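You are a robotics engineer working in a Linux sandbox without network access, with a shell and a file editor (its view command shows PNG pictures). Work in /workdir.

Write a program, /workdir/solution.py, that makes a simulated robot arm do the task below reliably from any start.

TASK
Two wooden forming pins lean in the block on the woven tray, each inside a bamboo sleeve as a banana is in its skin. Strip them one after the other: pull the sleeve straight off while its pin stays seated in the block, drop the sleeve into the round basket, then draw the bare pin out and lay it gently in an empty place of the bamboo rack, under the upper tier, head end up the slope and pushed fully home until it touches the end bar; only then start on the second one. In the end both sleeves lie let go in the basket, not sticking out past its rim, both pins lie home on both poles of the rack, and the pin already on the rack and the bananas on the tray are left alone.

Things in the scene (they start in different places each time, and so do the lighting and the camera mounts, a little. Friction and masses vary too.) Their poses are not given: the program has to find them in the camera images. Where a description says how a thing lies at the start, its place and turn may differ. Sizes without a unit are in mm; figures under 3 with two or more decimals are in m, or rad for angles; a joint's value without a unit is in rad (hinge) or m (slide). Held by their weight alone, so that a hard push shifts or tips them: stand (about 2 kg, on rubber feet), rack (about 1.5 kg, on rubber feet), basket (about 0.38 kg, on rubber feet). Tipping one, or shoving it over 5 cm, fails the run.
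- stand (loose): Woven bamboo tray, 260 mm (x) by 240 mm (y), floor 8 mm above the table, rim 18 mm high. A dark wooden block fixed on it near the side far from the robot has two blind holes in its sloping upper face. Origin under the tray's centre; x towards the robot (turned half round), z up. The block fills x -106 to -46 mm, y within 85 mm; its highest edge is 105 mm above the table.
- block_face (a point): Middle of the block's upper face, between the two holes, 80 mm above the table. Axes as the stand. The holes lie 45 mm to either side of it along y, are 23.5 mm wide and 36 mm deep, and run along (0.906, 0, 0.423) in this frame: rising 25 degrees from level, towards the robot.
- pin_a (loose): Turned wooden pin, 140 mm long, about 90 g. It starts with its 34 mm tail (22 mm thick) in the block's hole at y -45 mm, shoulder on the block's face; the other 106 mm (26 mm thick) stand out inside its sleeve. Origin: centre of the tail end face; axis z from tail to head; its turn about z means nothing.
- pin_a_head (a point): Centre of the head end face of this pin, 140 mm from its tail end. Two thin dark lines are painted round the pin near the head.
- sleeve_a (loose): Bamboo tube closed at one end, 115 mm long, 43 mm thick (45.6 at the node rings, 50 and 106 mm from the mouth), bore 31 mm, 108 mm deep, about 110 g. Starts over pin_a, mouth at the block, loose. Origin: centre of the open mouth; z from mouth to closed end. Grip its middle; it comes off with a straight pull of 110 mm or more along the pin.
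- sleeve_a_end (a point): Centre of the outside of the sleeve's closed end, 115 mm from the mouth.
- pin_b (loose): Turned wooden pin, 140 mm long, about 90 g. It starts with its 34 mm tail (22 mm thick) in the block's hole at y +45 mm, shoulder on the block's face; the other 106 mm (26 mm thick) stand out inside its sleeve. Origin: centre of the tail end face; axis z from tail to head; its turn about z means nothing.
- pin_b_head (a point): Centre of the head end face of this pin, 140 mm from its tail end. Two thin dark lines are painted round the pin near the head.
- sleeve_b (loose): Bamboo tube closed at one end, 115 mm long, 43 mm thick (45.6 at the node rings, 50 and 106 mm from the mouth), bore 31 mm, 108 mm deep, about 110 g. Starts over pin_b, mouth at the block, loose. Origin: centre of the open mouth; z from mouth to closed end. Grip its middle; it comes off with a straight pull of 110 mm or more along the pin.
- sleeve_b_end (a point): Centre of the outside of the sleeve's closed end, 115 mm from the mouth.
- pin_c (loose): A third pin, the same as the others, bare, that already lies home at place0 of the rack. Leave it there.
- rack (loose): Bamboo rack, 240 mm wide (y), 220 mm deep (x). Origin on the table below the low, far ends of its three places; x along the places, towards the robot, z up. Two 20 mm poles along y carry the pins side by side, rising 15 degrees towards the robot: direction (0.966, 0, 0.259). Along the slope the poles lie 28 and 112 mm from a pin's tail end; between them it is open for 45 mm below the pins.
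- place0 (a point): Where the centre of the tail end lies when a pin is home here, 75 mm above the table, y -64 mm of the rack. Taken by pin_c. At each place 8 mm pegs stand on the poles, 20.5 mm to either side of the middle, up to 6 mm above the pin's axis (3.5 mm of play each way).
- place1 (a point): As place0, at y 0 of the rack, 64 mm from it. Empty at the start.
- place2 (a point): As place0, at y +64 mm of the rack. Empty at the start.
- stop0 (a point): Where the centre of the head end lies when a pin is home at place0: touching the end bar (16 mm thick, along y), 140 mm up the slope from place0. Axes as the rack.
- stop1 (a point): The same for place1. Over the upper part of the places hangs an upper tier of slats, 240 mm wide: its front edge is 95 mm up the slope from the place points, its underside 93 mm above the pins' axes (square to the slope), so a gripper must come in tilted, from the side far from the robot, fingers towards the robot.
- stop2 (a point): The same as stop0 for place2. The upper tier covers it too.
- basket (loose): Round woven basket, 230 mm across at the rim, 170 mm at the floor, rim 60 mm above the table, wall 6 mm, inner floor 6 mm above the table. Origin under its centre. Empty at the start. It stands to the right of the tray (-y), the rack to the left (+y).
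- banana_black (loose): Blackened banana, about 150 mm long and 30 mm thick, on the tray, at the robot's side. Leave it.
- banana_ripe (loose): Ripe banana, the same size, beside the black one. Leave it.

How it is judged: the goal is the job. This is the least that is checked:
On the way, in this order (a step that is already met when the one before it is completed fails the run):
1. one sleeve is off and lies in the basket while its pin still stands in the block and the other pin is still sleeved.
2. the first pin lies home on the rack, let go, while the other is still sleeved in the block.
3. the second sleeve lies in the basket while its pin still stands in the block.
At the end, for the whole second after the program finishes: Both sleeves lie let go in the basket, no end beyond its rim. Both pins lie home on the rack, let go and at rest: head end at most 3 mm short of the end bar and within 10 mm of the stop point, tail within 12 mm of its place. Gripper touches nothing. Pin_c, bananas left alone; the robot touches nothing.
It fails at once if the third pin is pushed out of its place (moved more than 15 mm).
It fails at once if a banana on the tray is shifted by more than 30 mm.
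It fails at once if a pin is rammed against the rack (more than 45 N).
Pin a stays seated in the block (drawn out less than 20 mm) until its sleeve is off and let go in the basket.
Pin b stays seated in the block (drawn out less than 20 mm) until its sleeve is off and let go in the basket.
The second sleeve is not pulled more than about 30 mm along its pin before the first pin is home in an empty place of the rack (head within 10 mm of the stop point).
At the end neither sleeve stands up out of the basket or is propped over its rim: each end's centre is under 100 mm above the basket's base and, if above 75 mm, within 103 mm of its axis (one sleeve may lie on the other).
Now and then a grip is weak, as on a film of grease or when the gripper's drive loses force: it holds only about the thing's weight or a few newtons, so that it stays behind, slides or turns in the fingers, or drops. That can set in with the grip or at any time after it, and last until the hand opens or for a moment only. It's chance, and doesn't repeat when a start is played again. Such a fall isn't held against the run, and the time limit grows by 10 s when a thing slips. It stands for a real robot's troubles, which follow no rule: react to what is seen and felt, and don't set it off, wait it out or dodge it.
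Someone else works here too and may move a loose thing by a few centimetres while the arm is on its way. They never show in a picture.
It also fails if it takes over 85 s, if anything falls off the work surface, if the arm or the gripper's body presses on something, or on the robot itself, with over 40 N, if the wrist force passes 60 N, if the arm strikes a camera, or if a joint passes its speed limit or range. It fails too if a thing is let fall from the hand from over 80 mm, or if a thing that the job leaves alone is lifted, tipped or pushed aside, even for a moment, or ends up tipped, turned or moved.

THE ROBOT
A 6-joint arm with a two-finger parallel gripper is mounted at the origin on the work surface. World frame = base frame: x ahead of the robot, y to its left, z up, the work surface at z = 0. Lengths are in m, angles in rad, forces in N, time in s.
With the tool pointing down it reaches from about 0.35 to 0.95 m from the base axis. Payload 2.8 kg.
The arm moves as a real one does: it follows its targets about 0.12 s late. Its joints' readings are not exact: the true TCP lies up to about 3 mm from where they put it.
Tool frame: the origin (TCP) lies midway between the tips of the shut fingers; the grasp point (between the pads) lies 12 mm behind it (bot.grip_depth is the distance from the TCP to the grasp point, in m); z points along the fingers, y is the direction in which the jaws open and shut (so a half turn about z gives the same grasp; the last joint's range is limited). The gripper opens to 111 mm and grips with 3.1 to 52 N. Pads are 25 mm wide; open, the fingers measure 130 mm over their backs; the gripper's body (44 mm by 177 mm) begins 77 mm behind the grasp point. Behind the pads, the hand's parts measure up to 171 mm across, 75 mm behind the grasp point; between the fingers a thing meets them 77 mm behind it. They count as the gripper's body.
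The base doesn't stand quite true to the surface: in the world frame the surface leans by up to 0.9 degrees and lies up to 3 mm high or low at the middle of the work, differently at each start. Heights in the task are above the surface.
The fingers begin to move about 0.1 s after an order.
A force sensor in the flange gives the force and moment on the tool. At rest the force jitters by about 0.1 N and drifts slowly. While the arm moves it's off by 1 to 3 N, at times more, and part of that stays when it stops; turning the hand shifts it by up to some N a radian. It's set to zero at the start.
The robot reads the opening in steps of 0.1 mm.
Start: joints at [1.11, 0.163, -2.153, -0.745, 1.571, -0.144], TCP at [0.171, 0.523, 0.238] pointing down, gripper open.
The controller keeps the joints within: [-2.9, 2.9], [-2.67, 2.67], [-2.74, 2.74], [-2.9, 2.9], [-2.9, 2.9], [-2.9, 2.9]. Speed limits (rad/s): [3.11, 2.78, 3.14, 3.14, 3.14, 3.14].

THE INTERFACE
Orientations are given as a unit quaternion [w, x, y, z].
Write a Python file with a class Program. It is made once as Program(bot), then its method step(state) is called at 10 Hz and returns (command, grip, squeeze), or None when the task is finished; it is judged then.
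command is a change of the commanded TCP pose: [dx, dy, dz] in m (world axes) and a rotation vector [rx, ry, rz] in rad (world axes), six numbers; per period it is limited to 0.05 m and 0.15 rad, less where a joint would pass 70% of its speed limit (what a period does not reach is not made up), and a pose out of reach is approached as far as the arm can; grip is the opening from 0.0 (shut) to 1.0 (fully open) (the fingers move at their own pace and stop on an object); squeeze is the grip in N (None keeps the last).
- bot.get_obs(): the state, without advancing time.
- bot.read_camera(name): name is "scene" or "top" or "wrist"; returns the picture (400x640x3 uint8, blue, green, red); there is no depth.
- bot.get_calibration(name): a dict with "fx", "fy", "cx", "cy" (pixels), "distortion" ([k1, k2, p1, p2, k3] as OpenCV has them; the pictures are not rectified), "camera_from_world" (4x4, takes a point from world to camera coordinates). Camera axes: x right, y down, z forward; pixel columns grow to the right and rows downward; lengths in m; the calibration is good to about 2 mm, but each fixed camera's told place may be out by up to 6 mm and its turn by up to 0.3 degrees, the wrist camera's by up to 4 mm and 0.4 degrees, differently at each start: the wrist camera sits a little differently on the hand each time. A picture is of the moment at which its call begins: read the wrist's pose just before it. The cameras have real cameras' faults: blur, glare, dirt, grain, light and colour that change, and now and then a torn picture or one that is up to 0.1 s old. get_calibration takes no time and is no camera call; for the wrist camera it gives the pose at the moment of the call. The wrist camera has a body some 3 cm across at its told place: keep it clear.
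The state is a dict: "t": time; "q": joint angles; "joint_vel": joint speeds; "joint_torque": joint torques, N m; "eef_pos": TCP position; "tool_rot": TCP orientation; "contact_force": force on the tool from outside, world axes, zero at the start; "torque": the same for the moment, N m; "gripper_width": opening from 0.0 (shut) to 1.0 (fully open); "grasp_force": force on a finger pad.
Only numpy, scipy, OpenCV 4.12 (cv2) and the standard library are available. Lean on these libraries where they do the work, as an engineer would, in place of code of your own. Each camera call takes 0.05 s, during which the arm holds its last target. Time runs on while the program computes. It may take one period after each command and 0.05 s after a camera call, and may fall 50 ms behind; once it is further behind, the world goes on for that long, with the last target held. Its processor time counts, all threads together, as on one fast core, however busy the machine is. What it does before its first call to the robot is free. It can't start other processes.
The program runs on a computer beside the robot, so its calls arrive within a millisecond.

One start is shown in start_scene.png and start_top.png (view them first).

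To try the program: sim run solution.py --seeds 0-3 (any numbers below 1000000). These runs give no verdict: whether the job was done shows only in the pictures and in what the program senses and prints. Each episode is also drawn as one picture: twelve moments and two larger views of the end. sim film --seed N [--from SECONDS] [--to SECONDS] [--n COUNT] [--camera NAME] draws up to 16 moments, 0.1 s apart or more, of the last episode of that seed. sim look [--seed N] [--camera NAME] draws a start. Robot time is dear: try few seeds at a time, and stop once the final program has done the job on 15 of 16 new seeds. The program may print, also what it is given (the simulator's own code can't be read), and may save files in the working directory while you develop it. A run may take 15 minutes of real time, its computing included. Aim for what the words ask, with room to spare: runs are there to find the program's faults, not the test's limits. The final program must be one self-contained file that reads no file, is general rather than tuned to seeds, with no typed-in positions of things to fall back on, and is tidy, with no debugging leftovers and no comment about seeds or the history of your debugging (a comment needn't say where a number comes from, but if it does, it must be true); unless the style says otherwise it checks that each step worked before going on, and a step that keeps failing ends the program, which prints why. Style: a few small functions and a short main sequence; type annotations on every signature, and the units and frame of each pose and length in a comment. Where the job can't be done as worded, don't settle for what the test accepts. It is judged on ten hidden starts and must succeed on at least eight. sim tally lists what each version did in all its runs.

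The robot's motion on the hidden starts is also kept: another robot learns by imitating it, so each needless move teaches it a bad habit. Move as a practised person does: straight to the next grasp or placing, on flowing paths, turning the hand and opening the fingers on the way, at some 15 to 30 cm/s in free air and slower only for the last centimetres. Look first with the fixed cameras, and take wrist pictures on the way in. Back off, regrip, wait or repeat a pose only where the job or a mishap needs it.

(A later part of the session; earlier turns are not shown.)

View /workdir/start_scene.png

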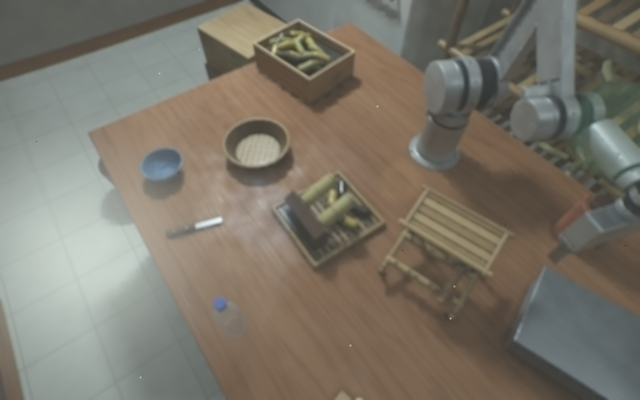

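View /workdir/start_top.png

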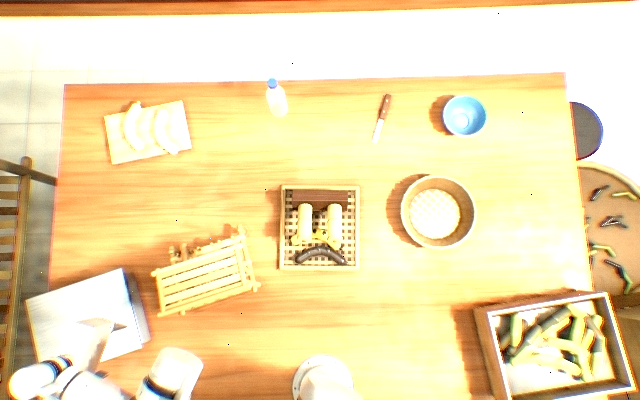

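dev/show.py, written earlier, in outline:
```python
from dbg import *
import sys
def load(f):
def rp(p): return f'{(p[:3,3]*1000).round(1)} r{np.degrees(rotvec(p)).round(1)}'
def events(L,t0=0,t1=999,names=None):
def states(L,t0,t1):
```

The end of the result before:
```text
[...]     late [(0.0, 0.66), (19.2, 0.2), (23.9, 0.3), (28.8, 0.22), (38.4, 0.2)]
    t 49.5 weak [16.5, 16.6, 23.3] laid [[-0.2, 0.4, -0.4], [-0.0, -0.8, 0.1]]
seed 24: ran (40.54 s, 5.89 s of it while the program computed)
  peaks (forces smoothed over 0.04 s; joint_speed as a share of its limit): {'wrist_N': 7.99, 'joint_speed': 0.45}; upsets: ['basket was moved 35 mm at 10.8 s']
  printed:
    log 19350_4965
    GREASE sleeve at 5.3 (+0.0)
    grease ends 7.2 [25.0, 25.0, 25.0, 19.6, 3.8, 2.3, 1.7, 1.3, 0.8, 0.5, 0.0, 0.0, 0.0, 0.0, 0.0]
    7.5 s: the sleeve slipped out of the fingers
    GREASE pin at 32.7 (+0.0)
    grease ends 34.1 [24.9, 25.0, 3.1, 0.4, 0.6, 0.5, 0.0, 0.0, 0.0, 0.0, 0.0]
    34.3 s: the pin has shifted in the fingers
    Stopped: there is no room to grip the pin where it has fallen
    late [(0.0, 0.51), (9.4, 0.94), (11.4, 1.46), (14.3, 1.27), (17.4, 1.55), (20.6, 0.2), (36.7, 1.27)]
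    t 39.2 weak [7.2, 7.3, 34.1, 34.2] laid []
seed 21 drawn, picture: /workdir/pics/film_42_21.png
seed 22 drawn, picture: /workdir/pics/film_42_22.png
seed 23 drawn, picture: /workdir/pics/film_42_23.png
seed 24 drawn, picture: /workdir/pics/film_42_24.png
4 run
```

```bash
cd /workdir/dev && python3 show.py e 19350_4960 6 16 | grep -v -e stand -e rack; python3 show.py e 19350_4962 16 40| grep -v -e stand -e rack;  python3 show.py e 19350_4965 5 40| grep -v -e stand -e rack -e ' basket'; python3 show.py s 19350_4967 22 25
```

View /workdir/pics/film_42_21.png

View /workdir/pics/film_42_22.png

View /workdir/pics/film_42_24.png

```text
6.17 in_hand #16 q0.42 n69 [ 1.2  0.  -1.2] r[-0.  -0.5  0. ]
6.42 in_hand #17 q0.41 n69 [ 1.6  0.  -1.1] r[ 0.   0.1 -0. ]
6.67 in_hand #18 q0.47 n69 [ 1.6 -0.  -1.3] r[ 0.  0. -0.]
6.92 in_hand #19 q0.52 n68 [ 0.7  0.  -1.9] r[-0.  -1.3  0.1]
7.17 in_hand #20 q0.56 n68 [ 0.7  0.1 -1.8] r[-0.  -1.3  0.1]
7.42 in_hand #21 q0.52 n68 [ 0.7  0.1 -2. ] r[ 0.  -1.3  0.1]
7.67 in_hand #22 q0.47 n69 [ 2.1  0.2 -0.1] r[-0.   0.4  0. ]
7.92 in_hand #23 q0.40 n69 [ 1.  -0.1  1.5] r[ 0.  -0.3  0. ]
7.92 basket #23 q0.41 n65 [ 458.9 -367.9    1.6] yaw 359.3 tilt [0.2 0. ]
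8.17 in_hand #24 q0.12 n82 [43.2 -0.3  1.9] r[0.  0.4 0. ]
8.17 basket #24 q0.37 n78 [ 458.4 -367.9    0.5] yaw 0.7 tilt [ 0.4 -0. ]
8.42 in_hand #25 q0.17 n62 [ 54.3   0.1 -34.4] r[ 0.  56.2  0. ]
8.42 basket #25 q0.42 n79 [ 457.7 -368.3   -0. ] yaw 359.5 tilt [0.  0.3]
8.67 in_hand #26 q0.08 n69 [ 2.2 -0.1  0.7] r[0.  0.4 0. ]
8.67 RECOVER sleeve
9.07 FIND sleeve
10.37 basket #27 q0.43 n217 [ 457.6 -365.8   -1.7] yaw 359.8 tilt [0.2 0.2]
10.37 in_hole #27 q0.00 n0 [ 0. -0.  0.] r[-0. -0. -0.]
10.37 _rods #27 q0.27 n97 [ 455.8 -478.2   45.8] yaw 272.7 tilt [-0.  17.3]
10.37 _rods #27 q0.23 n116 [ 474.3 -487.7   13.7] yaw 271.9 tilt [-0.  16.9]
10.37 _rods #27 q0.23 n128 [ 500.9 -473.    54.5] yaw 271.2 tilt [-0.   3.3]
10.37 _rods #27 q0.22 n140 [ 490.3 -484.8   21.5] yaw 270.9 tilt [-0.   2.6]
10.37 TAKE_LOOSE sleeve
11.62 lying #28 q0.39 n100 [ 455.3 -478.5   45.8] yaw 273.7 tilt [-0.8 17.2]
11.88 lying #29 q0.37 n90 [ 455.4 -478.1   45.6] yaw 273.3 tilt [-0.8 16.8]
12.12 lying #30 q0.33 n125 [ 454.7 -478.4   44.1] yaw 273.4 tilt [-0.9 15.6]
12.38 lying #31 q0.28 n132 [ 452.8 -478.7   42. ] yaw 273.4 tilt [-0.7 13.2]
12.62 lying #32 q0.26 n129 [ 451.6 -478.9   40.5] yaw 273.4 tilt [-0.8 13.1]
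12.88 lying #33 q0.21 n129 [ 450.8 -477.9   39.5] yaw 272.4 tilt [-0.7 10.9]
13.12 lying #34 q0.19 n129 [ 450.  -479.2   39.8] yaw 272.5 tilt [-0.7 11.7]
13.38 lying #35 q0.10 n137 [ 452.8 -482.8   42.9] yaw 275.0 tilt [-0.7 12.6]
13.62 lying #36 q0.12 n132 [ 456. -480.   41.] yaw 269.2 tilt [-0.8 14.7]
13.88 lying #37 q0.12 n149 [ 454.7 -481.    39. ] yaw 272.4 tilt [-0.7 11.6]
14.12 lying #38 q0.17 n150 [ 453.7 -480.5   41.6] yaw 273.5 tilt [-0.8 14. ]
14.22 lying #39 q0.17 n149 [ 453.  -480.4   41.1] yaw 273.2 tilt [-0.8 13.6]
14.22 RECOVER sleeve
14.68 FIND sleeve
16.12 in_hand #45 q0.51 n13 [1.8 0.  0.1] r[-0.  -0.3 -0. ]
16.38 in_hand #46 q0.40 n41 [ 1.4 -0.3  2.6] r[0.  0.7 0.1]
16.62 in_hand #47 q0.29 n58 [0.2 0.2 2.1] r[-0.  -0.2 -0.1]
16.88 in_hand #48 q0.37 n58 [-0.8  0.1  1.7] r[-0.  -0.9 -0.1]
17.12 in_hand #49 q0.36 n58 [-0.4  0.2  1.7] r[-0.  -0.7 -0.1]
17.38 in_hand #50 q0.12 n66 [39.  -0.6 -7.7] r[0.  0.3 0.1]
17.62 in_hand #51 q0.12 n67 [11.2  0.2 -2. ] r[0.  0.5 0. ]
17.88 in_hand #52 q0.13 n80 [ 31.    0.1 -22.2] r[ 0.  35.5  0. ]
17.88 RECOVER pin
18.27 FIND pin
20.18 in_hole #53 q0.00 n0 [ 0. -0.  0.] r[ 0. -0.  0.]
20.18 _rods #53 q0.30 n83 [823.4 177.7  48.9] yaw 270.7 tilt [ 0.  -1.5]
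20.18 _rods #53 q0.24 n122 [801.6 169.7  40.8] yaw 270.4 tilt [ 0.  -0.1]
20.18 _rods #53 q0.25 n91 [833.8 159.1  10. ] yaw 269.8 tilt [-0.   0.3]
20.18 _rods #53 q0.23 n123 [780.9 179.3  36.2] yaw 270.4 tilt [ 0.  14.5]
20.18 TAKE_LOOSE pin
21.40 lying #54 q0.34 n96 [819.3 178.   49.8] yaw 272.7 tilt [ 0.1 -2. ]
21.65 lying #55 q0.33 n98 [819.6 178.3  50.2] yaw 272.7 tilt [ 0.1 -2.1]
21.90 lying #56 q0.41 n125 [825.6 179.8  51.8] yaw 271.8 tilt [ 0.1 -2.2]
22.15 lying #57 q0.40 n130 [824.7 179.8  52.1] yaw 270.9 tilt [ 0.1 -2.2]
22.40 lying #58 q0.43 n135 [825.5 180.4  51.7] yaw 270.8 tilt [ 0.1 -2.1]
22.65 lying #59 q0.41 n135 [826.4 180.6  51. ] yaw 270.4 tilt [0.  0.3]
22.90 lying #60 q0.43 n135 [826.9 181.2  50.5] yaw 270.5 tilt [ 0.  -0.8]
23.15 lying #61 q0.44 n135 [827.7 180.2  47.7] yaw 270.3 tilt [0. 0.]
23.40 lying #62 q0.47 n105 [828.  179.7  45.5] yaw 270.2 tilt [-0.   0.7]
23.65 lying #63 q0.45 n101 [828.2 179.   43. ] yaw 270.3 tilt [-0.   0.7]
23.90 lying #64 q0.34 n130 [828.3 178.2  41. ] yaw 270.0 tilt [0.  2.3]
24.15 lying #65 q0.41 n135 [828.2 177.3  38.8] yaw 270.4 tilt [-0.   0.3]
24.35 lying #66 q0.34 n135 [828.5 175.3  36.6] yaw 270.2 tilt [-0.  2.]
24.55 lying #67 q0.35 n135 [829.  173.7  33.9] yaw 269.8 tilt [0.  4.2]
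24.80 lying #68 q0.36 n135 [829.2 173.2  32.2] yaw 270.0 tilt [-0.   3.7]
25.05 lying #69 q0.38 n124 [829.9 171.2  27.8] yaw 269.7 tilt [0.  5.9]
25.30 lying #70 q0.34 n134 [829.9 170.2  23. ] yaw 269.2 tilt [0.  7.2]
25.55 lying #71 q0.29 n121 [830.  174.5  30.6] yaw 268.4 tilt [0.  5.9]
25.80 lying #72 q0.30 n123 [829.8 172.   29.1] yaw 268.3 tilt [0.  4.5]
26.05 lying #73 q0.31 n118 [829.8 171.4  29.9] yaw 268.3 tilt [0.1 3.4]
26.30 lying #74 q0.32 n114 [830.  171.5  29.6] yaw 268.4 tilt [0.1 3.2]
26.55 lying #75 q0.36 n105 [830.  169.3  30.7] yaw 268.7 tilt [0.1 1.7]
26.75 GRIP pin
27.35 RECOVER pin
27.75 FIND pin
31.05 in_hole #76 q0.00 n0 [ 0. -0.  0.] r[ 0. -0.  0.]
31.05 _rods #76 q0.21 n132 [867.4 150.5  38.9] yaw 176.6 tilt [-28.6  -0.1]
31.05 _rods #76 q0.21 n115 [906.  -14.2  37. ] yaw 267.8 tilt [ -0. -15.]
31.05 _rods #76 q0.20 n126 [838.9   0.5  18. ] yaw 90.1 tilt [-0.  -0.7]
31.05 _rods #76 q0.19 n135 [700.4 116.7  34.7] yaw 272.0 tilt [ 0.  -0.5]
33.09 in_hole #77 q0.00 n0 [ 0. -0.  0.] r[ 0. -0.  0.]
33.09 _rods #77 q0.24 n132 [837.5   5.6   0. ] yaw 89.5 tilt [  0.  -13.4]
33.09 _rods #77 q0.24 n130 [838.4  15.2  35.7] yaw 89.5 tilt [  0.  -15.8]
33.09 _rods #77 q0.19 n112 [897.  455.7  16.1] yaw 190.3 tilt [-2.3 -0.4]
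33.09 _rods #77 q0.16 n129 [881.8 469.  -11.1] yaw 203.5 tilt [17.   7.9]
33.09 TAKE_LOOSE pin
34.38 lying #78 q0.37 n132 [838.    6.6   8.8] yaw 89.5 tilt [ -0.1 -12.3]
34.62 lying #79 q0.37 n132 [838.    6.    9.2] yaw 89.5 tilt [ -0.1 -11.5]
34.88 lying #80 q0.35 n132 [837.9   4.3   9.2] yaw 89.3 tilt [ -0.1 -10.4]
35.12 lying #81 q0.34 n132 [838.1   2.2   8.9] yaw 89.3 tilt [-0.1 -8. ]
35.38 lying #82 q0.35 n132 [838.8   1.6  12.9] yaw 89.8 tilt [-0.  -1.4]
35.62 lying #83 q0.38 n132 [838.9   0.5  12.1] yaw 89.4 tilt [-0.  -3.7]
35.88 lying #84 q0.30 n126 [839.1  -1.9  12.2] yaw 89.2 tilt [-0.  -3.5]
36.12 lying #85 q0.30 n118 [839.3  -4.4  12.5] yaw 89.4 tilt [-0.  -1.8]
36.38 lying #86 q0.31 n114 [839.1  -6.3  11.9] yaw 89.5 tilt [-0. -1.]
36.62 lying #87 q0.27 n115 [842.3  -7.1   9.8] yaw 91.4 tilt [-0.  -0.2]
36.88 lying #88 q0.28 n121 [842.2  -8.6   9.4] yaw 91.4 tilt [0. 0.]
37.12 lying #89 q0.27 n135 [842.   -8.4   8.4] yaw 91.7 tilt [-0.   1.1]
37.38 lying #90 q0.24 n132 [842.   -7.    9.4] yaw 91.4 tilt [ 0.  -0.7]
37.62 lying #91 q0.30 n121 [841.9  -6.9  16.8] yaw 88.1 tilt [ 0.  -0.1]
37.88 lying #92 q0.24 n135 [841.9  -7.7  19.1] yaw 91.0 tilt [-0.   0.8]
38.17 lying #93 q0.27 n135 [841.6  -6.9  20.6] yaw 91.3 tilt [-0.   1.4]
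38.17 RECOVER pin
38.62 FIND pin
5.31 DROP_IN_BASKET sleeve
5.46 in_hand #13 q0.53 n56 [0.7 0.  0. ] r[0. 1. 0.]
5.71 in_hand #14 q0.51 n58 [0.5 0.1 0.3] r[0.  0.8 0. ]
5.96 in_hand #15 q0.39 n69 [0.1 0.1 0.1] r[-0.   0.3  0. ]
6.21 in_hand #16 q0.39 n69 [0.2 0.1 0.1] r[0.  0.4 0. ]
6.46 in_hand #17 q0.41 n69 [-0.2  0.   0.3] r[-0.  -0.7  0. ]
6.71 in_hand #18 q0.32 n69 [-0.5 -0.3  1.6] r[ 0.  -0.1  0. ]
6.96 in_hand #19 q0.10 n67 [-2.2 -0.  -1.7] r[ 0. -0. -0.]
7.21 in_hand #20 q0.23 n75 [ 6.2 -0.  -0.3] r[ 0.   0.3 -0. ]
7.46 in_hand #21 q0.17 n77 [ 6.2 -0.1  1. ] r[-0.   1.4  0. ]
7.46 RECOVER sleeve
7.86 FIND sleeve
9.36 in_hole #22 q0.18 n144 [40.6 -0.   5.7] r[-0.   0.2 -0.1]
9.36 _rods #22 q0.18 n111 [569.9  56.5  45.6] yaw 88.3 tilt [ -0.  -14.4]
9.36 _rods #22 q0.19 n102 [ 652.6 -289.4   12.3] yaw 222.2 tilt [10.2 10.2]
9.36 _rods #22 q0.15 n138 [544.4 161.4  82. ] yaw 268.1 tilt [  0.  -16.1]
9.36 _rods #22 q0.13 n127 [ 479.  -378.6   -1.7] yaw 76.6 tilt [ -7.9 -29.3]
11.40 in_hole #23 q0.11 n135 [-0.4 -0.4  0.1] r[-0.  -0.2 -0.3]
11.40 _rods #23 q0.16 n133 [ 438.8 -349.9    2.3] yaw 50.2 tilt [-17.2 -24.7]
11.40 _rods #23 q0.15 n158 [ 676.6 -273.7    7.6] yaw 91.6 tilt [  0.  -16.9]
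11.40 _rods #23 q0.15 n132 [ 439.7 -340.5   -0.8] yaw 47.0 tilt [-19.6 -23.4]
11.40 _rods #23 q0.10 n134 [ 651.3 -376.3   61.3] yaw 237.4 tilt [-18.6 -26.6]
14.26 in_hole #24 q0.00 n0 [0. 0. 0.] r[-0. -0.  0.]
14.26 _rods #24 q0.14 n147 [ 457.4 -413.3    4.4] yaw 338.5 tilt [-25.9  12.2]
14.26 _rods #24 q0.13 n148 [ 454.5 -406.7    8.7] yaw 335.4 tilt [-22.9  13.5]
14.26 _rods #24 q0.12 n133 [ 468.6 -429.2   -0.2] yaw 347.7 tilt [-28.    7.6]
14.26 _rods #24 q0.11 n132 [ 563.  -455.3   63.9] yaw 160.9 tilt [-27.4  10. ]
17.43 in_hole #25 q0.11 n92 [82.8 -0.3  2.2] r[-0.   7.6 -0.1]
17.43 _rods #25 q0.33 n124 [275.3 -14.2  12.6] yaw 350.4 tilt [ 0.2 -0. ]
17.43 _rods #25 q0.32 n124 [275.3 -13.9  12.6] yaw 350.2 tilt [ 0.2 -0.1]
17.43 _rods #25 q0.23 n111 [300.8 -21.8  40.2] yaw 347.2 tilt [-26.7   7.2]
17.43 _rods #25 q0.25 n66 [ 423.4 -329.9   46.8] yaw 261.9 tilt [ -5.5 -31.4]
17.43 TAKE_LOOSE sleeve
18.98 lying #26 q0.55 n124 [275.8 -14.3  13.5] yaw 350.3 tilt [ 0.1 -0. ]
19.23 lying #27 q0.55 n121 [276.  -14.4  13.8] yaw 350.4 tilt [ 0. -0.]
19.48 lying #28 q0.52 n104 [272.4 -12.5  18.1] yaw 350.7 tilt [ 2.8 -0.5]
19.73 lying #29 q0.55 n131 [274.6 -15.   14.4] yaw 350.5 tilt [ 0.3 -0.1]
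19.98 lying #30 q0.53 n138 [267.1  -7.7  10. ] yaw 350.3 tilt [ 2.5 -0.4]
20.23 lying #31 q0.39 n156 [274.4 -15.2  23.9] yaw 350.2 tilt [ 3.5 -0.6]
20.48 lying #32 q0.42 n155 [272.1 -15.6  15.4] yaw 350.4 tilt [ 0.2 -0. ]
20.57 lying #33 q0.37 n153 [272.  -14.2  22.5] yaw 349.6 tilt [ 3.5 -0.6]
20.77 lying #34 q0.39 n153 [271.8 -14.2  22.2] yaw 349.5 tilt [ 3.4 -0.6]
21.02 lying #35 q0.38 n153 [271.4 -14.   22.8] yaw 349.4 tilt [ 4.  -0.7]
21.27 lying #36 q0.37 n153 [273.1 -14.5  21.9] yaw 349.7 tilt [ 2.8 -0.5]
21.52 lying #37 q0.39 n153 [270.2 -14.1  21.6] yaw 349.9 tilt [ 1.9 -0.3]
21.77 lying #38 q0.37 n143 [269.5 -13.8  21.7] yaw 349.7 tilt [ 2.6 -0.5]
22.02 lying #39 q0.37 n136 [270.1 -14.6  18.9] yaw 350.3 tilt [ 0.3 -0.1]
22.27 lying #40 q0.40 n130 [270.6 -14.2  20.6] yaw 349.8 tilt [ 1.7 -0.3]
22.52 lying #41 q0.39 n126 [270.9 -14.2  20.6] yaw 349.8 tilt [ 1.5 -0.3]
22.77 lying #42 q0.39 n120 [271.  -14.2  21. ] yaw 349.8 tilt [ 1.7 -0.3]
23.02 lying #43 q0.39 n113 [271.3 -14.3  21.1] yaw 349.8 tilt [ 1.5 -0.3]
23.23 GRIP sleeve
23.62 DROP_IN_BASKET sleeve
23.77 in_hand #44 q0.29 n76 [-11.6  -0.5 -25.6] r[  -0.1 -165.9    0. ]
24.02 in_hand #45 q0.31 n76 [-11.7  -0.5 -25.5] r[  -0.1 -166.     0. ]
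24.27 in_hand #46 q0.32 n76 [-11.6  -0.5 -25.6] r[  -0.1 -165.8    0. ]
24.52 in_hand #47 q0.27 n76 [-11.6  -0.5 -25.4] r[  -0.1 -165.8    0. ]
24.77 in_hand #48 q0.28 n76 [-11.5  -0.4 -25.3] r[  -0.  -165.7    0. ]
25.02 in_hand #49 q0.27 n76 [-11.7  -0.3 -25.2] r[  -0.  -165.8    0. ]
25.27 in_hand #50 q0.25 n76 [-11.8  -0.3 -25.2] r[  -0.  -165.9    0. ]
25.52 in_hand #51 q0.28 n76 [-11.5  -0.4 -25.3] r[  -0.1 -165.8    0. ]
25.77 in_hand #52 q0.27 n76 [-11.5  -0.4 -25.5] r[  -0.  -165.7    0. ]
26.02 in_hand #53 q0.27 n75 [-11.4  -0.3 -25.7] r[  -0.1 -165.8    0. ]
26.27 in_hand #54 q0.26 n76 [-11.4  -0.4 -25.6] r[  -0.  -165.9    0. ]
26.52 in_hand #55 q0.26 n75 [-11.5  -0.3 -25.6] r[  -0. -166.    0.]
26.77 in_hand #56 q0.27 n75 [-11.6  -0.2 -25.5] r[  -0. -166.    0.]
27.02 in_hand #57 q0.25 n75 [-11.3  -0.3 -26. ] r[  -0.1 -166.     0. ]
27.27 in_hand #58 q0.25 n83 [ -6.6  -0.4 -27.4] r[  -0.1 -165.5    0. ]
27.52 in_hand #59 q0.25 n76 [-11.4  -0.4 -25.7] r[  -0.1 -166.     0. ]
27.77 in_hand #60 q0.26 n76 [-11.5  -0.5 -25.4] r[  -0.1 -166.1    0. ]
27.88 RELEASE sleeve
28.18 in_basket #61 q0.31 n130 [ 485.2 -365.4   22.7] yaw 343.9 tilt [ 1.3 -0.4]
28.18 TAKE_FROM_BLOCK pin
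29.73 in_hole #63 q0.41 n5 [-2.   0.1 -0.1] r[0.  0.3 0.3]
29.98 in_hole #64 q0.24 n87 [-0.  -0.7  0.4] r[0.  0.3 0.2]
30.23 in_hole #65 q0.28 n99 [-0.  -0.6 -0.1] r[-0.   0.7  0.2]
30.48 in_hole #66 q0.36 n96 [-0.2 -0.6  0. ] r[-0.   0.6  0.5]
30.73 in_hole #67 q0.44 n83 [-1.5  0.1 -0. ] r[0.  0.2 0. ]
30.98 in_hole #68 q0.56 n84 [-1.6  0.   0.2] r[0.  0.  0.1]
31.23 in_hole #69 q0.56 n81 [-1.4  0.2  0. ] r[-0.   0.2 -0.1]
31.48 in_hole #70 q0.45 n70 [-0.4  0.1  0.1] r[-0.  -0.  -0.1]
31.73 in_hole #71 q0.33 n56 [-0.8 -0.  -0. ] r[-0.  0. -0.]
31.98 in_hole #72 q0.42 n47 [11.2  0.1  3.1] r[0.  7.4 0.3]
32.08 GRIP pin
32.67 LAY_ON_RACK pin
32.83 in_hand #73 q0.70 n20 [  3.5  -0.  -10.7] r[  0.  -14.4   0. ]
33.08 in_hand #74 q0.15 n5 [-5.6  0.   2.5] r[-0.  -0.2 -0. ]
33.33 in_hand #75 q0.20 n18 [ 7.3 -0.5  1.5] r[0.  0.5 0.1]
33.58 in_hand #76 q0.33 n59 [20.6 -0.5 -0. ] r[0.1 0.9 0.2]
33.83 in_hand #77 q0.14 n69 [44.3 -0.2 -7.1] r[0.  0.4 0. ]
34.08 in_hand #78 q0.07 n63 [ 1.3 -0.1  2.3] r[ 0.  -0.1  0. ]
34.33 in_hand #79 q0.07 n65 [1.9 0.2 2.3] r[-0.   0.4 -0. ]
34.33 RECOVER pin
34.73 FIND pin
36.73 in_hole #80 q0.12 n87 [-1.5 -0.4 -0.4] r[-0.   0.4 -0.7]
36.73 _rods #80 q0.41 n135 [654.5  56.3  23.4] yaw 181.1 tilt [2. 0.]
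36.73 _rods #80 q0.36 n135 [644.8  65.3  87.4] yaw 185.6 tilt [-26.8   0.1]
36.73 _rods #80 q0.35 n135 [647.4  58.3  41.5] yaw 182.9 tilt [-13.4  -1.2]
36.73 _rods #80 q0.35 n135 [643.8  65.7  89.8] yaw 185.9 tilt [-27.5  -2.4]
36.73 TAKE_LOOSE pin
37.99 lying #81 q0.55 n135 [654.6  56.2  22.3] yaw 181.6 tilt [-2.1 -0.1]
38.24 lying #82 q0.55 n135 [654.4  56.2  22.6] yaw 181.6 tilt [-2.4 -0.1]
38.49 lying #83 q0.53 n135 [654.7  56.5  25.4] yaw 181.6 tilt [-3.3 -0.1]
38.74 lying #84 q0.52 n135 [654.8  56.3  25.8] yaw 181.5 tilt [-3.1 -0.1]
38.99 lying #85 q0.52 n135 [655.9  56.5  28.2] yaw 181.6 tilt [-3.1 -0.1]
39.19 lying #86 q0.55 n135 [656.7  56.5  29.1] yaw 181.6 tilt [-3.5 -0.1]
22.06 [495.1  26.1  83.5] [ 0.   1.2 -0.2] F [-4.  -6.8 -1.2] w58.1 g0.0 cpu0
22.16 [495.1  26.8  83.3] [0.4 0.4 0.6] F [-4.6 -7.1 -1. ] w58.1 g0.0 cpu0
22.26 [495.   27.3  83.3] [ 0.7 -0.1  1.3] F [-4.5 -7.2 -1.6] w50.4 g0.0 cpu0
22.36 [495.   27.5  83.3] [ 1.  -0.3  2. ] F [-4.5 -6.5 -1.8] w38.6 g0.0 cpu0
22.46 [495.   27.7  83.3] [ 1.4 -0.5  2.7] F [-4.8 -6.9 -1.9] w26.4 g0.3 cpu0
22.56 [494.7  27.8  83.3] [ 1.6 -0.6  2.7] F [-0.1 -6.1 -3. ] w25.5 g25.0 cpu0
22.66 [494.8  27.8  83.8] [ 0.3 -0.5  2.8] F [-1.8 -6.1 -3.6] w25.5 g25.0 cpu24
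22.81 [494.8  27.8  84.1] [-3.6  0.   4.4] F [-2.7 -6.3 -4.6] w25.5 g25.0 cpu42
22.91 [495.   27.8  85.7] [-11.4   1.    6.5] F [-3.7 -5.6 -8.7] w25.5 g25.0 cpu10
23.06 [493.3  28.   90.4] [-20.8   2.3   7.2] F [-2.4 -6.  -7.1] w25.5 g25.0 cpu46
23.16 [485.2  28.8  92.6] [-24.5   3.2  13.5] F [-2.5 -6.5 -3.6] w25.5 g25.0 cpu12
23.31 [473.2  30.4 100.6] [-21.8   3.7  18.2] F [-2.9 -6.3 -2.4] w25.8 g7.6 cpu31
23.41 [462.5  32.2 106.7] [-11.1   1.9  12.2] F [-3.9 -6.5 -2.4] w25.2 g50.0 cpu10
23.56 [454.1  34.1 121.8] [-2.7 -0.  -3. ] F [-5.3 -7.  -1.5] w25.2 g50.0 cpu1
23.66 [454.   34.2 123.5] [-2.5 -0.1 -4.6] F [-3.7 -6.2 -2.6] w25.2 g50.0 cpu1
23.76 [453.1  34.3 122.7] [-1.7 -0.2 -3.8] F [-3.5 -7.  -3. ] w25.2 g50.0 cpu0
23.86 [452.4  34.3 121.2] [-2.1  0.1 -0.5] F [-4.2 -7.4 -2.4] w25.2 g50.0 cpu152
24.16 [451.7  34.4 119.7] [-2.7  0.9  7.6] F [-3.9 -7.5 -2.1] w25.2 g50.0 cpu44
24.26 [449.4  34.6 119.2] [-1.8  2.4 21.1] F [-3.9 -6.4 -2.8] w25.2 g50.0 cpu11
24.41 [445.9  35.5 125. ] [ 3.   6.1 31. ] F [-3.8 -7.2 -3.9] w25.2 g50.0 cpu53
24.51 [441.8  37.7 134.7] [12.2 12.4 35.5] F [-4.1 -7.8 -3.5] w25.2 g50.0 cpu10
24.66 [446.2  42.8 155.7] [17.9 20.8 22. ] F [-4.4 -7.2 -2.6] w25.2 g50.0 cpu29
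24.76 [450.7  49.9 166.9] [26.4 31.1 11.5] F [-5.4 -7.1 -2.6] w25.2 g50.0 cpu9
24.91 [464.   65.1 180.6] [28.4 36.1 -5.7] F [-5.  -8.7 -2.3] w25.2 g50.0 cpu156
```

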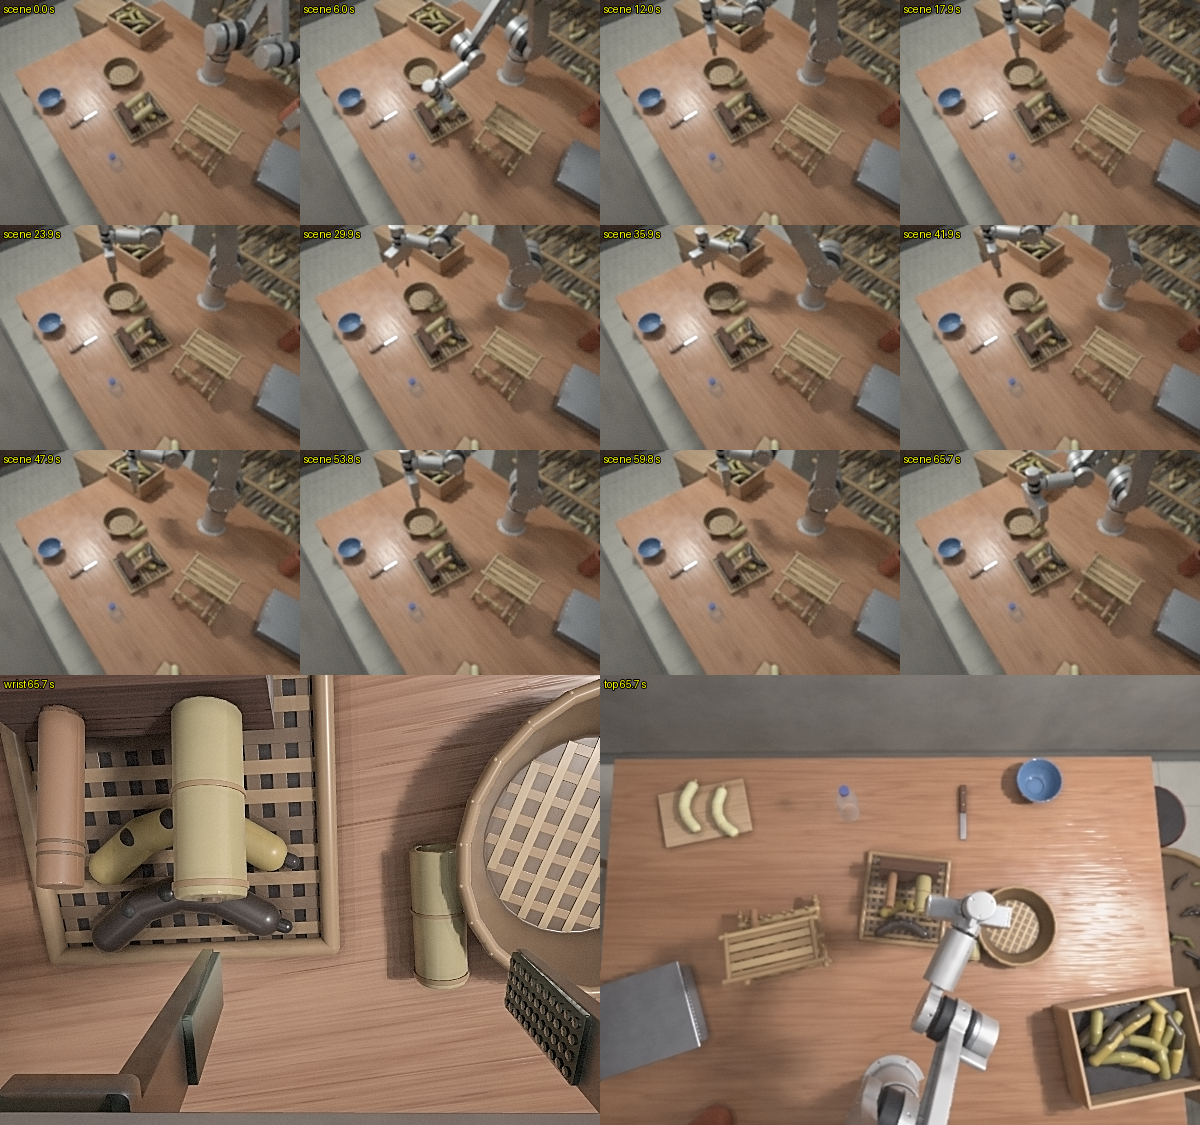

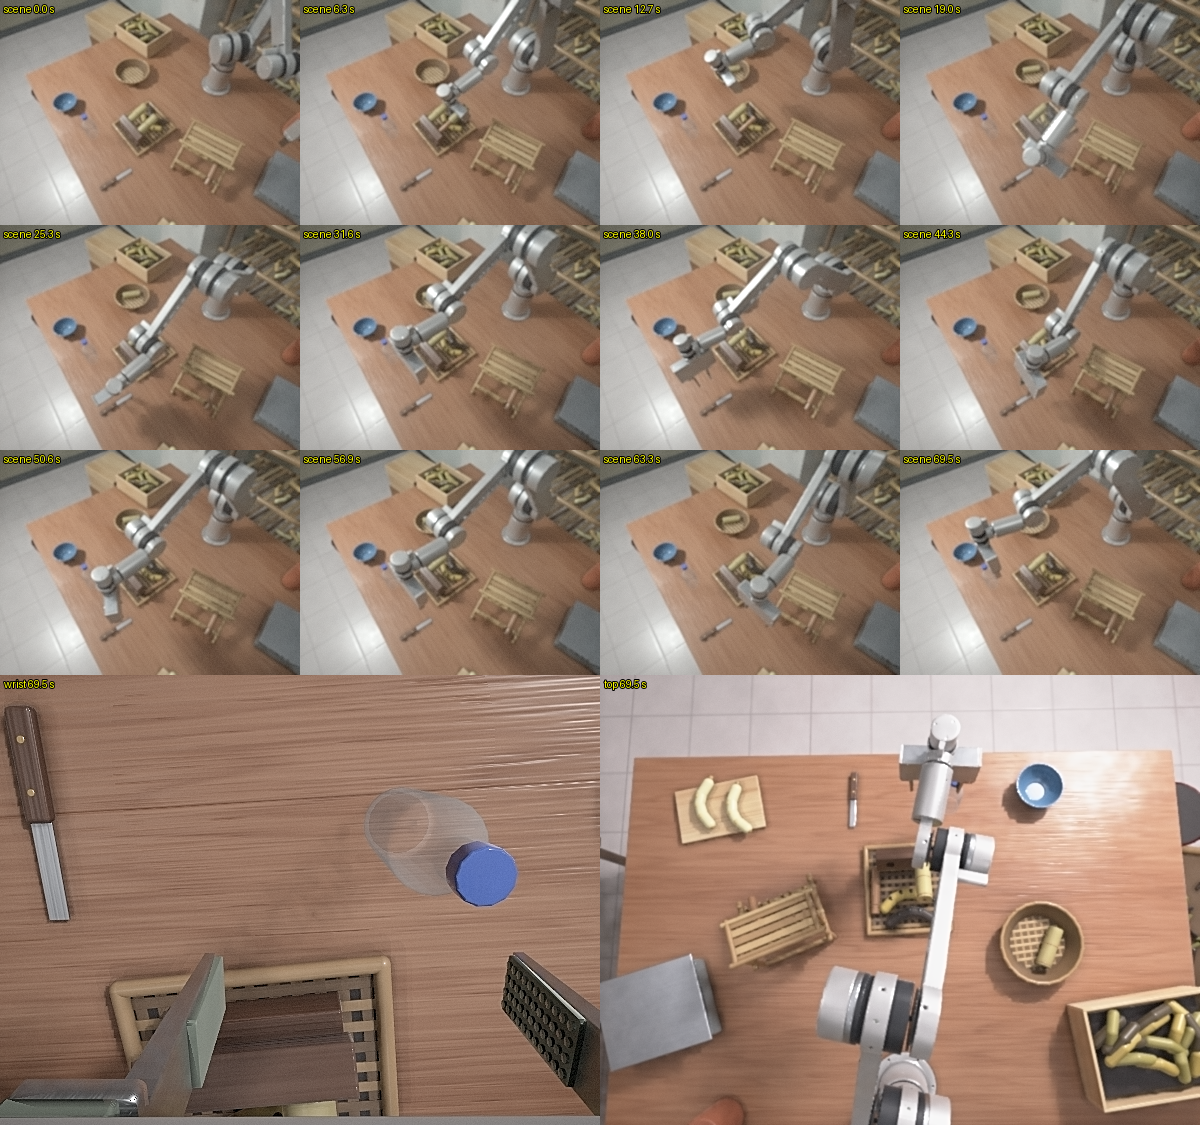

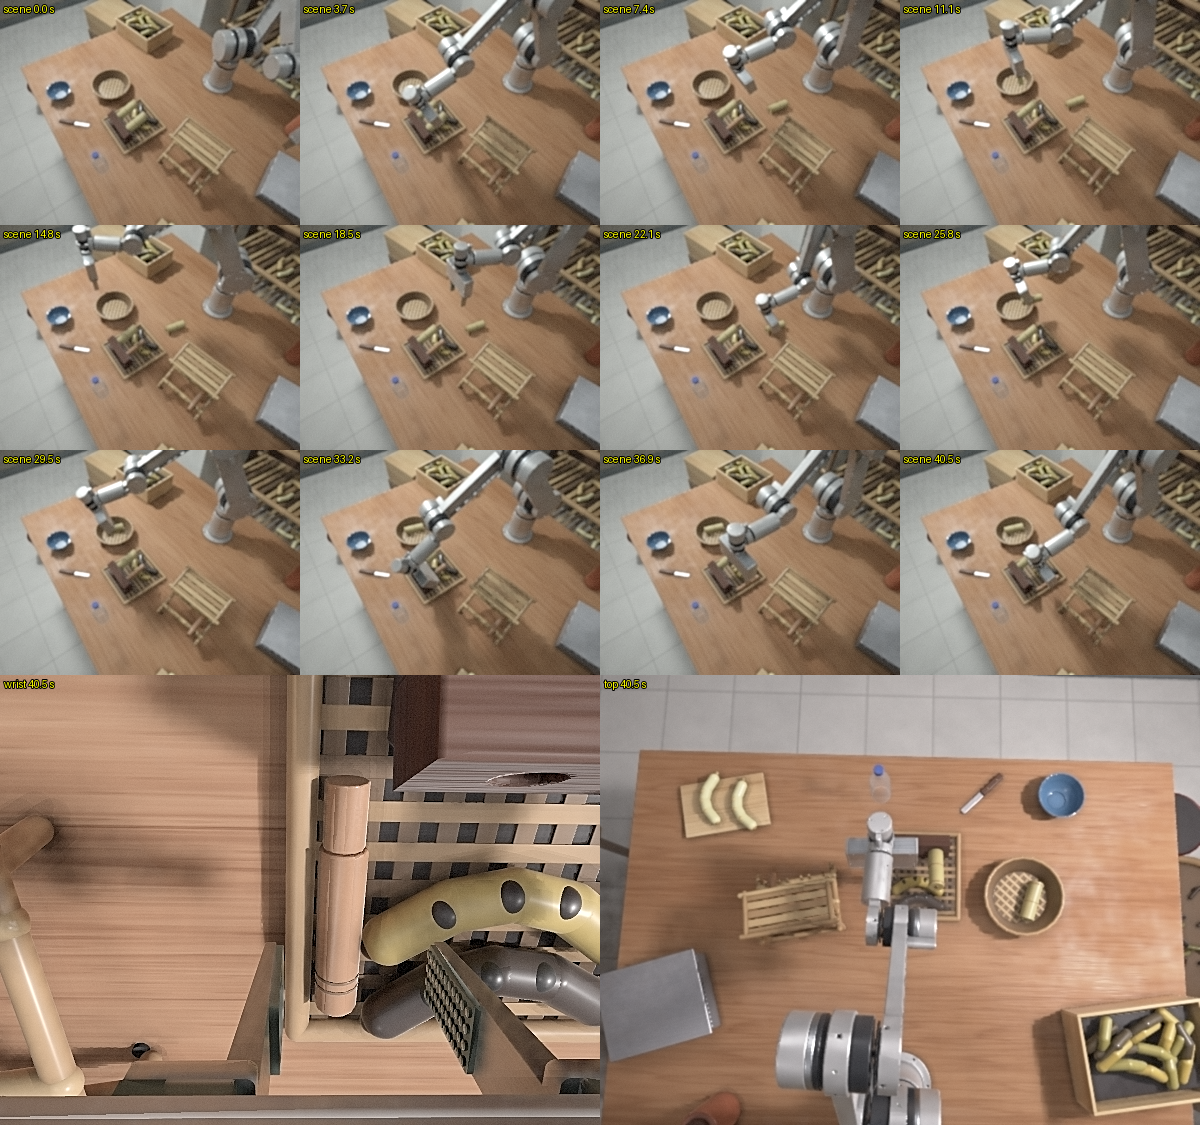

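```bash
cd /workdir/dev && cat > t14.py <<'E'
from show import *
def getview(L,i,a):
    _,s,c,b=L['pics'][i];tcp=toolpose(s);v=View(cv2.imdecode(b,1),c,tcp)
    v.camera_from_world=a['cam'];v.clear[-45:]=0;w=s['gripper_width']*.111
    for side in(-1,1): v.cover(apply(tcp,[(x,side*(w/2+y*MM),z*MM) for x in(-.014,.014) for y,z in((-1.5,2),(9,2),(-1.5,-90),(15,-90))]))
    return v
def parts(v,kind,pose):
    p,px,n=v.outline(kind.shape,pose)
    if len(p)<10: return None
    o,s=v.edges_near(px,n,3);q=(s*np.exp(-.5*(o/1.0)**2)).max(1)
    ax=unit(np.diff(v.project(apply(v.camera_from_world,kind.axis(pose,2))),axis=0))[0];across=np.abs(n@ax)>.7
    return q[~across].mean(),q[across].mean() if across.any() else 0,across.sum()
for f in '19350_4960 19350_4962 19350_4965 18183_7648 18184_7647 18183_7651 17436_10511 17436_10515 17436_10516 17154 17200'.split():
    L=load(f);print('==',f);cur=None;row=[];seen=set()
    for t,n,i,a in L['ev']:
        if i is None:
            if row: print('   lying',*row[::max(1,len(row)//7)],'->',n);row=[]
            cur=n;kind=PIN if a[0]=='pin' else SLEEVE
        elif n=='_rods' and i not in seen:
            seen.add(i);r=parts(getview(L,i,a),kind,a['pose'])
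            if r: print(f"{t:.1f} {kind.name} #{i} s{a['q']*a['n']/(a['n']+30):.2f} side {r[0]:.2f} ring {r[1]:.2f} n{r[2]}",pp(a['pose']))
        elif n=='lying' and cur=='TAKE_LOOSE':
            r=parts(getview(L,i,a),kind,a['pose'])
            if r: row.append(f'{r[0]:.2f}/{r[1]:.2f}')
E
python3 t14.py
```

```text
== 19350_4960
10.4 sleeve #27 s0.21 side 0.42 ring 0.25 n38 [ 455.8 -478.2   45.8] yaw 272.7 tilt [-0.  17.3]
   lying 0.46/0.24 0.42/0.34 0.39/0.22 0.39/0.13 0.36/0.09 0.31/0.08 0.28/0.06 0.17/0.05 0.20/0.06 0.26/0.05 0.29/0.06 0.29/0.06 -> RECOVER
17.5 sleeve #40 s0.19 side 0.39 ring 0.09 n50 [ 472.1 -603.4   11.4] yaw 89.6 tilt [ -0. -13.]
   lying 0.38/0.04 0.41/0.03 0.38/0.09 0.35/0.05 0.29/0.06 0.29/0.02 0.25/0.02 0.24/0.03 0.25/0.03 0.25/0.02 0.22/0.10 0.17/0.08 -> RECOVER
24.5 sleeve #53 s0.20 side 0.42 ring 0.25 n38 [ 455.9 -478.2   45.9] yaw 272.6 tilt [-0.  17.5]
   lying 0.44/0.08 0.43/0.08 0.41/0.08 0.38/0.15 0.32/0.09 0.27/0.10 0.25/0.07 0.21/0.05 0.20/0.05 0.21/0.03 0.23/0.05 0.21/0.07 -> RECOVER
31.7 sleeve #66 s0.19 side 0.42 ring 0.08 n56 [ 490.8 -487.1   23.7] yaw 270.5 tilt [-0.   0.5]
   lying 0.40/0.13 0.40/0.11 0.37/0.13 0.34/0.03 0.33/0.04 0.25/0.04 0.27/0.05 0.26/0.02 0.21/0.02 0.21/0.02 0.19/0.03 -> RECOVER
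38.5 sleeve #78 s0.20 side 0.48 ring 0.12 n57 [ 482.7 -594.2   60.5] yaw 91.8 tilt [-0.1  6.6]
41.0 sleeve #79 s0.16 side 0.54 ring 0.01 n37 [ 543.3 -598.4   57.9] yaw 269.1 tilt [-0.  -1.2]
43.4 sleeve #80 s0.14 side 0.45 ring 0.04 n45 [ 545.7 -733.    40.7] yaw 269.4 tilt [ -0.  -14.8]
46.2 sleeve #81 s0.19 side 0.49 ring 0.17 n38 [ 229.2 -465.5   62.7] yaw 280.1 tilt [-0.5  2.5]
   lying 0.50/0.17 0.45/0.13 0.37/0.21 0.40/0.16 0.51/0.03 0.44/0.06 0.44/0.04 0.43/0.02 0.42/0.02 0.28/0.02 -> RECOVER
52.7 sleeve #92 s0.20 side 0.41 ring 0.36 n53 [ 455.9 -478.4   45.9] yaw 272.5 tilt [-0.  17.3]
55.0 sleeve #93 s0.17 side 0.54 ring 0.01 n37 [ 543.2 -597.8   58. ] yaw 269.2 tilt [-0.  -1.2]
57.6 sleeve #94 s0.14 side 0.45 ring 0.04 n45 [ 545.9 -732.5   41.2] yaw 269.3 tilt [ -0.  -14.6]
60.5 sleeve #95 s0.15 side 0.41 ring 0.07 n45 [ 544.4 -228.8   59.3] yaw 151.1 tilt [-25.7  14.9]
63.5 sleeve #96 s0.14 side 0.48 ring 0.08 n43 [532.6  74.7  71.6] yaw 353.5 tilt [ 1.2 -0.1]
== 19350_4962
20.2 pin #53 s0.22 side 0.53 ring 0.14 n27 [823.4 177.7  48.9] yaw 270.7 tilt [ 0.  -1.5]
   lying 0.45/0.16 0.50/0.16 0.55/0.17 0.58/0.22 0.48/0.11 0.55/0.14 0.44/0.06 0.48/0.07 -> GRIP
31.1 pin #76 s0.17 side 0.47 ring 0.13 n38 [867.4 150.5  38.9] yaw 176.6 tilt [-28.6  -0.1]
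33.1 pin #77 s0.20 side 0.49 ring 0.11 n40 [837.5   5.6   0. ] yaw 89.5 tilt [  0.  -13.4]
   lying 0.48/0.11 0.47/0.10 0.48/0.21 0.44/0.12 0.46/0.11 0.40/0.09 0.39/0.02 0.35/0.09 -> RECOVER
42.0 pin #94 s0.18 side 0.48 ring 0.02 n25 [904.6 -13.6  34.8] yaw 268.7 tilt [ -0.  -15.4]
   lying 0.31/0.14 0.34/0.10 0.26/0.10 0.24/0.13 0.29/0.09 -> RECOVER
46.3 pin #100 s0.18 side 0.45 ring 0.26 n57 [838.8   0.8  16. ] yaw 90.1 tilt [ 0.  -1.2]
48.3 pin #101 s0.18 side 0.46 ring 0.11 n40 [837.5  17.    0.5] yaw 89.5 tilt [  0.  -13.8]
   lying 0.46/0.19 0.46/0.23 0.35/0.27 0.35/0.18 0.32/0.10 0.30/0.01 0.26/0.03 0.28/0.04 -> RECOVER
56.7 pin #117 s0.18 side 0.49 ring 0.03 n24 [904.6 -13.8  35.5] yaw 268.6 tilt [  0.  -14.5]
58.5 pin #118 s0.20 side 0.53 ring 0.13 n46 [839.5  16.2  54.8] yaw 90.3 tilt [ 0.  -2.9]
61.5 pin #119 s0.15 side 0.43 ring 0.08 n30 [729.1 646.7  15.7] yaw 281.4 tilt [ 0.3 -1.5]
64.5 pin #120 s0.18 side 0.50 ring 0.11 n29 [866.5 151.8  36.1] yaw 177.6 tilt [-27.6  -0.1]
67.1 pin #121 s0.14 side 0.40 ring 0.07 n44 [708.7   7.4  21.3] yaw 272.9 tilt [ 0.1 -2.6]
== 19350_4965
9.4 sleeve #22 s0.15 side 0.29 ring 0.31 n44 [569.9  56.5  45.6] yaw 88.3 tilt [ -0.  -14.4]
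11.4 sleeve #23 s0.13 side 0.38 ring 0.02 n38 [ 438.8 -349.9    2.3] yaw 50.2 tilt [-17.2 -24.7]
14.3 sleeve #24 s0.12 side 0.32 ring 0.03 n51 [ 457.4 -413.3    4.4] yaw 338.5 tilt [-25.9  12.2]
17.4 sleeve #25 s0.27 side 0.69 ring 0.44 n65 [275.3 -14.2  12.6] yaw 350.4 tilt [ 0.2 -0. ]
   lying 0.73/0.43 0.66/0.38 0.62/0.50 0.49/0.51 0.48/0.31 0.48/0.31 0.47/0.25 0.53/0.24 0.51/0.25 -> GRIP
36.7 pin #80 s0.34 side 0.62 ring 0.30 n46 [654.5  56.3  23.4] yaw 181.1 tilt [2. 0.]
== 18183_7648
40.1 pin #119 s0.27 side 0.52 ring 0.34 n48 [659.1 286.    7.6] yaw 201.5 tilt [0.2 0.1]
   lying 0.54/0.37 0.53/0.35 0.51/0.48 0.54/0.51 0.55/0.55 0.63/0.46 0.63/0.41 0.63/0.47 -> GRIP
== 18184_7647
44.7 pin #125 s0.31 side 0.61 ring 0.30 n49 [742.7 289.    9.5] yaw 200.1 tilt [-0.5 -0.2]
   lying 0.61/0.31 0.60/0.37 0.53/0.52 0.54/0.52 0.53/0.54 0.58/0.54 0.57/0.55 -> GRIP
== 18183_7651
38.2 pin #112 s0.23 side 0.52 ring 0.32 n52 [651.4 360.1   3.5] yaw 202.0 tilt [1.4 0.7]
   lying 0.51/0.31 0.48/0.32 0.46/0.37 0.50/0.42 0.53/0.45 0.55/0.49 0.57/0.43 0.61/0.50 -> GRIP
== 17436_10511
24.0 pin #65 s0.01 side 0.20 ring 0.09 n52 [378.5 124.2  55.3] yaw 101.9 tilt [-3.7 17.2]
26.0 pin #66 s0.33 side 0.54 ring 0.02 n30 [614.7 382.1  53.6] yaw 269.0 tilt [ -0.  -17.9]
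   lying 0.55/0.03 0.55/0.02 0.40/0.03 0.50/0.02 0.42/0.03 0.31/0.02 0.18/0.01 0.18/0.01 0.27/0.03 0.26/0.03 -> GRIP
35.4 pin #86 s0.36 side 0.59 ring 0.02 n5 [759.3 470.1  53.3] yaw 99.3 tilt [-3.6 16.5]
   lying 0.55/0.11 0.30/0.03 0.30/0.03 0.23/0.04 0.20/0.04 0.19/0.04 0.15/0.05 -> GRIP
46.1 pin #108 s0.29 side 0.55 ring 0.10 n34 [902.7 611.3  65.8] yaw 283.5 tilt [  3.8 -17.9]
== 17436_10515
18.5 pin #48 s0.38 side 0.58 ring 0.22 n54 [622.3 101.    9.8] yaw 177.4 tilt [ 6.7 -0.9]
   lying 0.61/0.22 0.62/0.26 0.61/0.26 0.62/0.28 0.61/0.31 -> RECOVER
22.6 pin #54 s0.28 side 0.43 ring 0.20 n54 [649.6 128.4  30. ] yaw 186.1 tilt [4.2 0.4]
   lying 0.39/0.24 0.35/0.25 0.31/0.12 0.30/0.13 0.24/0.21 0.24/0.23 0.24/0.16 -> GRIP
29.9 pin #69 s0.45 side 0.71 ring 0.10 n39 [625.3 126.7  55. ] yaw 185.8 tilt [-12.3  -1.4]
   lying 0.71/0.10 0.66/0.11 0.63/0.17 0.65/0.11 0.42/0.14 0.56/0.09 0.36/0.12 0.49/0.15 0.52/0.07 0.46/0.12 0.50/0.08 0.53/0.10 0.50/0.10 -> GRIP
36.6 pin #83 s0.28 side 0.43 ring 0.30 n57 [510.6 107.8  30. ] yaw 6.0 tilt [4.6 0.5]
   lying 0.54/0.28 0.53/0.32 0.47/0.16 0.45/0.12 0.43/0.09 0.41/0.10 0.31/0.11 0.27/0.10 -> GRIP
== 17436_10516
20.0 pin #55 s0.28 side 0.41 ring 0.24 n58 [591.4  95.8  24.9] yaw 354.0 tilt [-0.8  0.2]
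   lying 0.43/0.29 0.41/0.35 0.27/0.17 0.37/0.11 0.29/0.14 0.16/0.16 0.20/0.15 0.16/0.13 -> GRIP
27.8 pin #72 s0.44 side 0.66 ring 0.41 n35 [720.4 229.7  16.9] yaw 185.7 tilt [-2.3 -0.2]
   lying 0.69/0.41 0.68/0.40 0.60/0.39 0.58/0.42 0.57/0.49 0.65/0.43 0.66/0.52 0.64/0.50 0.65/0.51 0.59/0.54 0.62/0.63 0.63/0.68 0.61/0.68 -> GRIP
53.9 pin #146 s0.32 side 0.53 ring 0.24 n47 [605.9 -85.4  40.6] yaw 153.7 tilt [ 2.9 -1.4]
   lying 0.53/0.23 0.55/0.23 0.52/0.24 0.57/0.26 0.55/0.33 0.56/0.34 0.51/0.36 0.53/0.36 0.53/0.35 0.47/0.36 0.43/0.41 0.42/0.46 0.44/0.50 -> RECOVER
62.2 pin #161 s0.32 side 0.59 ring 0.26 n50 [606.3 -83.8  46.7] yaw 155.2 tilt [-0.3  0.1]
   lying 0.61/0.25 0.61/0.28 0.57/0.25 0.58/0.27 0.58/0.30 0.56/0.35 0.56/0.35 0.55/0.35 0.51/0.33 0.45/0.49 0.43/0.54 0.51/0.48 -> GRIP
== 17154
20.7 pin #57 s0.45 side 0.65 ring 0.30 n51 [719.  329.9  21. ] yaw 197.6 tilt [-2.  -0.6]
   lying 0.66/0.28 0.66/0.29 0.64/0.29 0.60/0.38 0.62/0.46 0.61/0.49 0.61/0.50 0.62/0.53 0.47/0.30 0.49/0.37 0.52/0.36 0.58/0.54 -> GRIP
39.4 sleeve #109 s0.46 side 0.62 ring 0.53 n75 [ 583.7 -441.2   19.3] yaw 162.8 tilt [1.3 0.3]
== 17200
10.6 sleeve #27 s0.37 side 0.58 ring 0.35 n77 [ 573.3 -322.6   23.8] yaw 170.4 tilt [27.1 -3.3]
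   lying 0.57/0.38 0.54/0.37 0.50/0.46 0.47/0.48 0.45/0.49 0.57/0.39 0.57/0.36 -> GRIP
38.1 sleeve #108 s0.44 side 0.59 ring 0.50 n84 [ 625.9 -371.    29. ] yaw 165.8 tilt [-0.5  0.1]
   lying 0.54/0.47 0.58/0.46 0.55/0.39 0.57/0.34 0.53/0.43 0.53/0.46 0.48/0.47 -> GRIP
```

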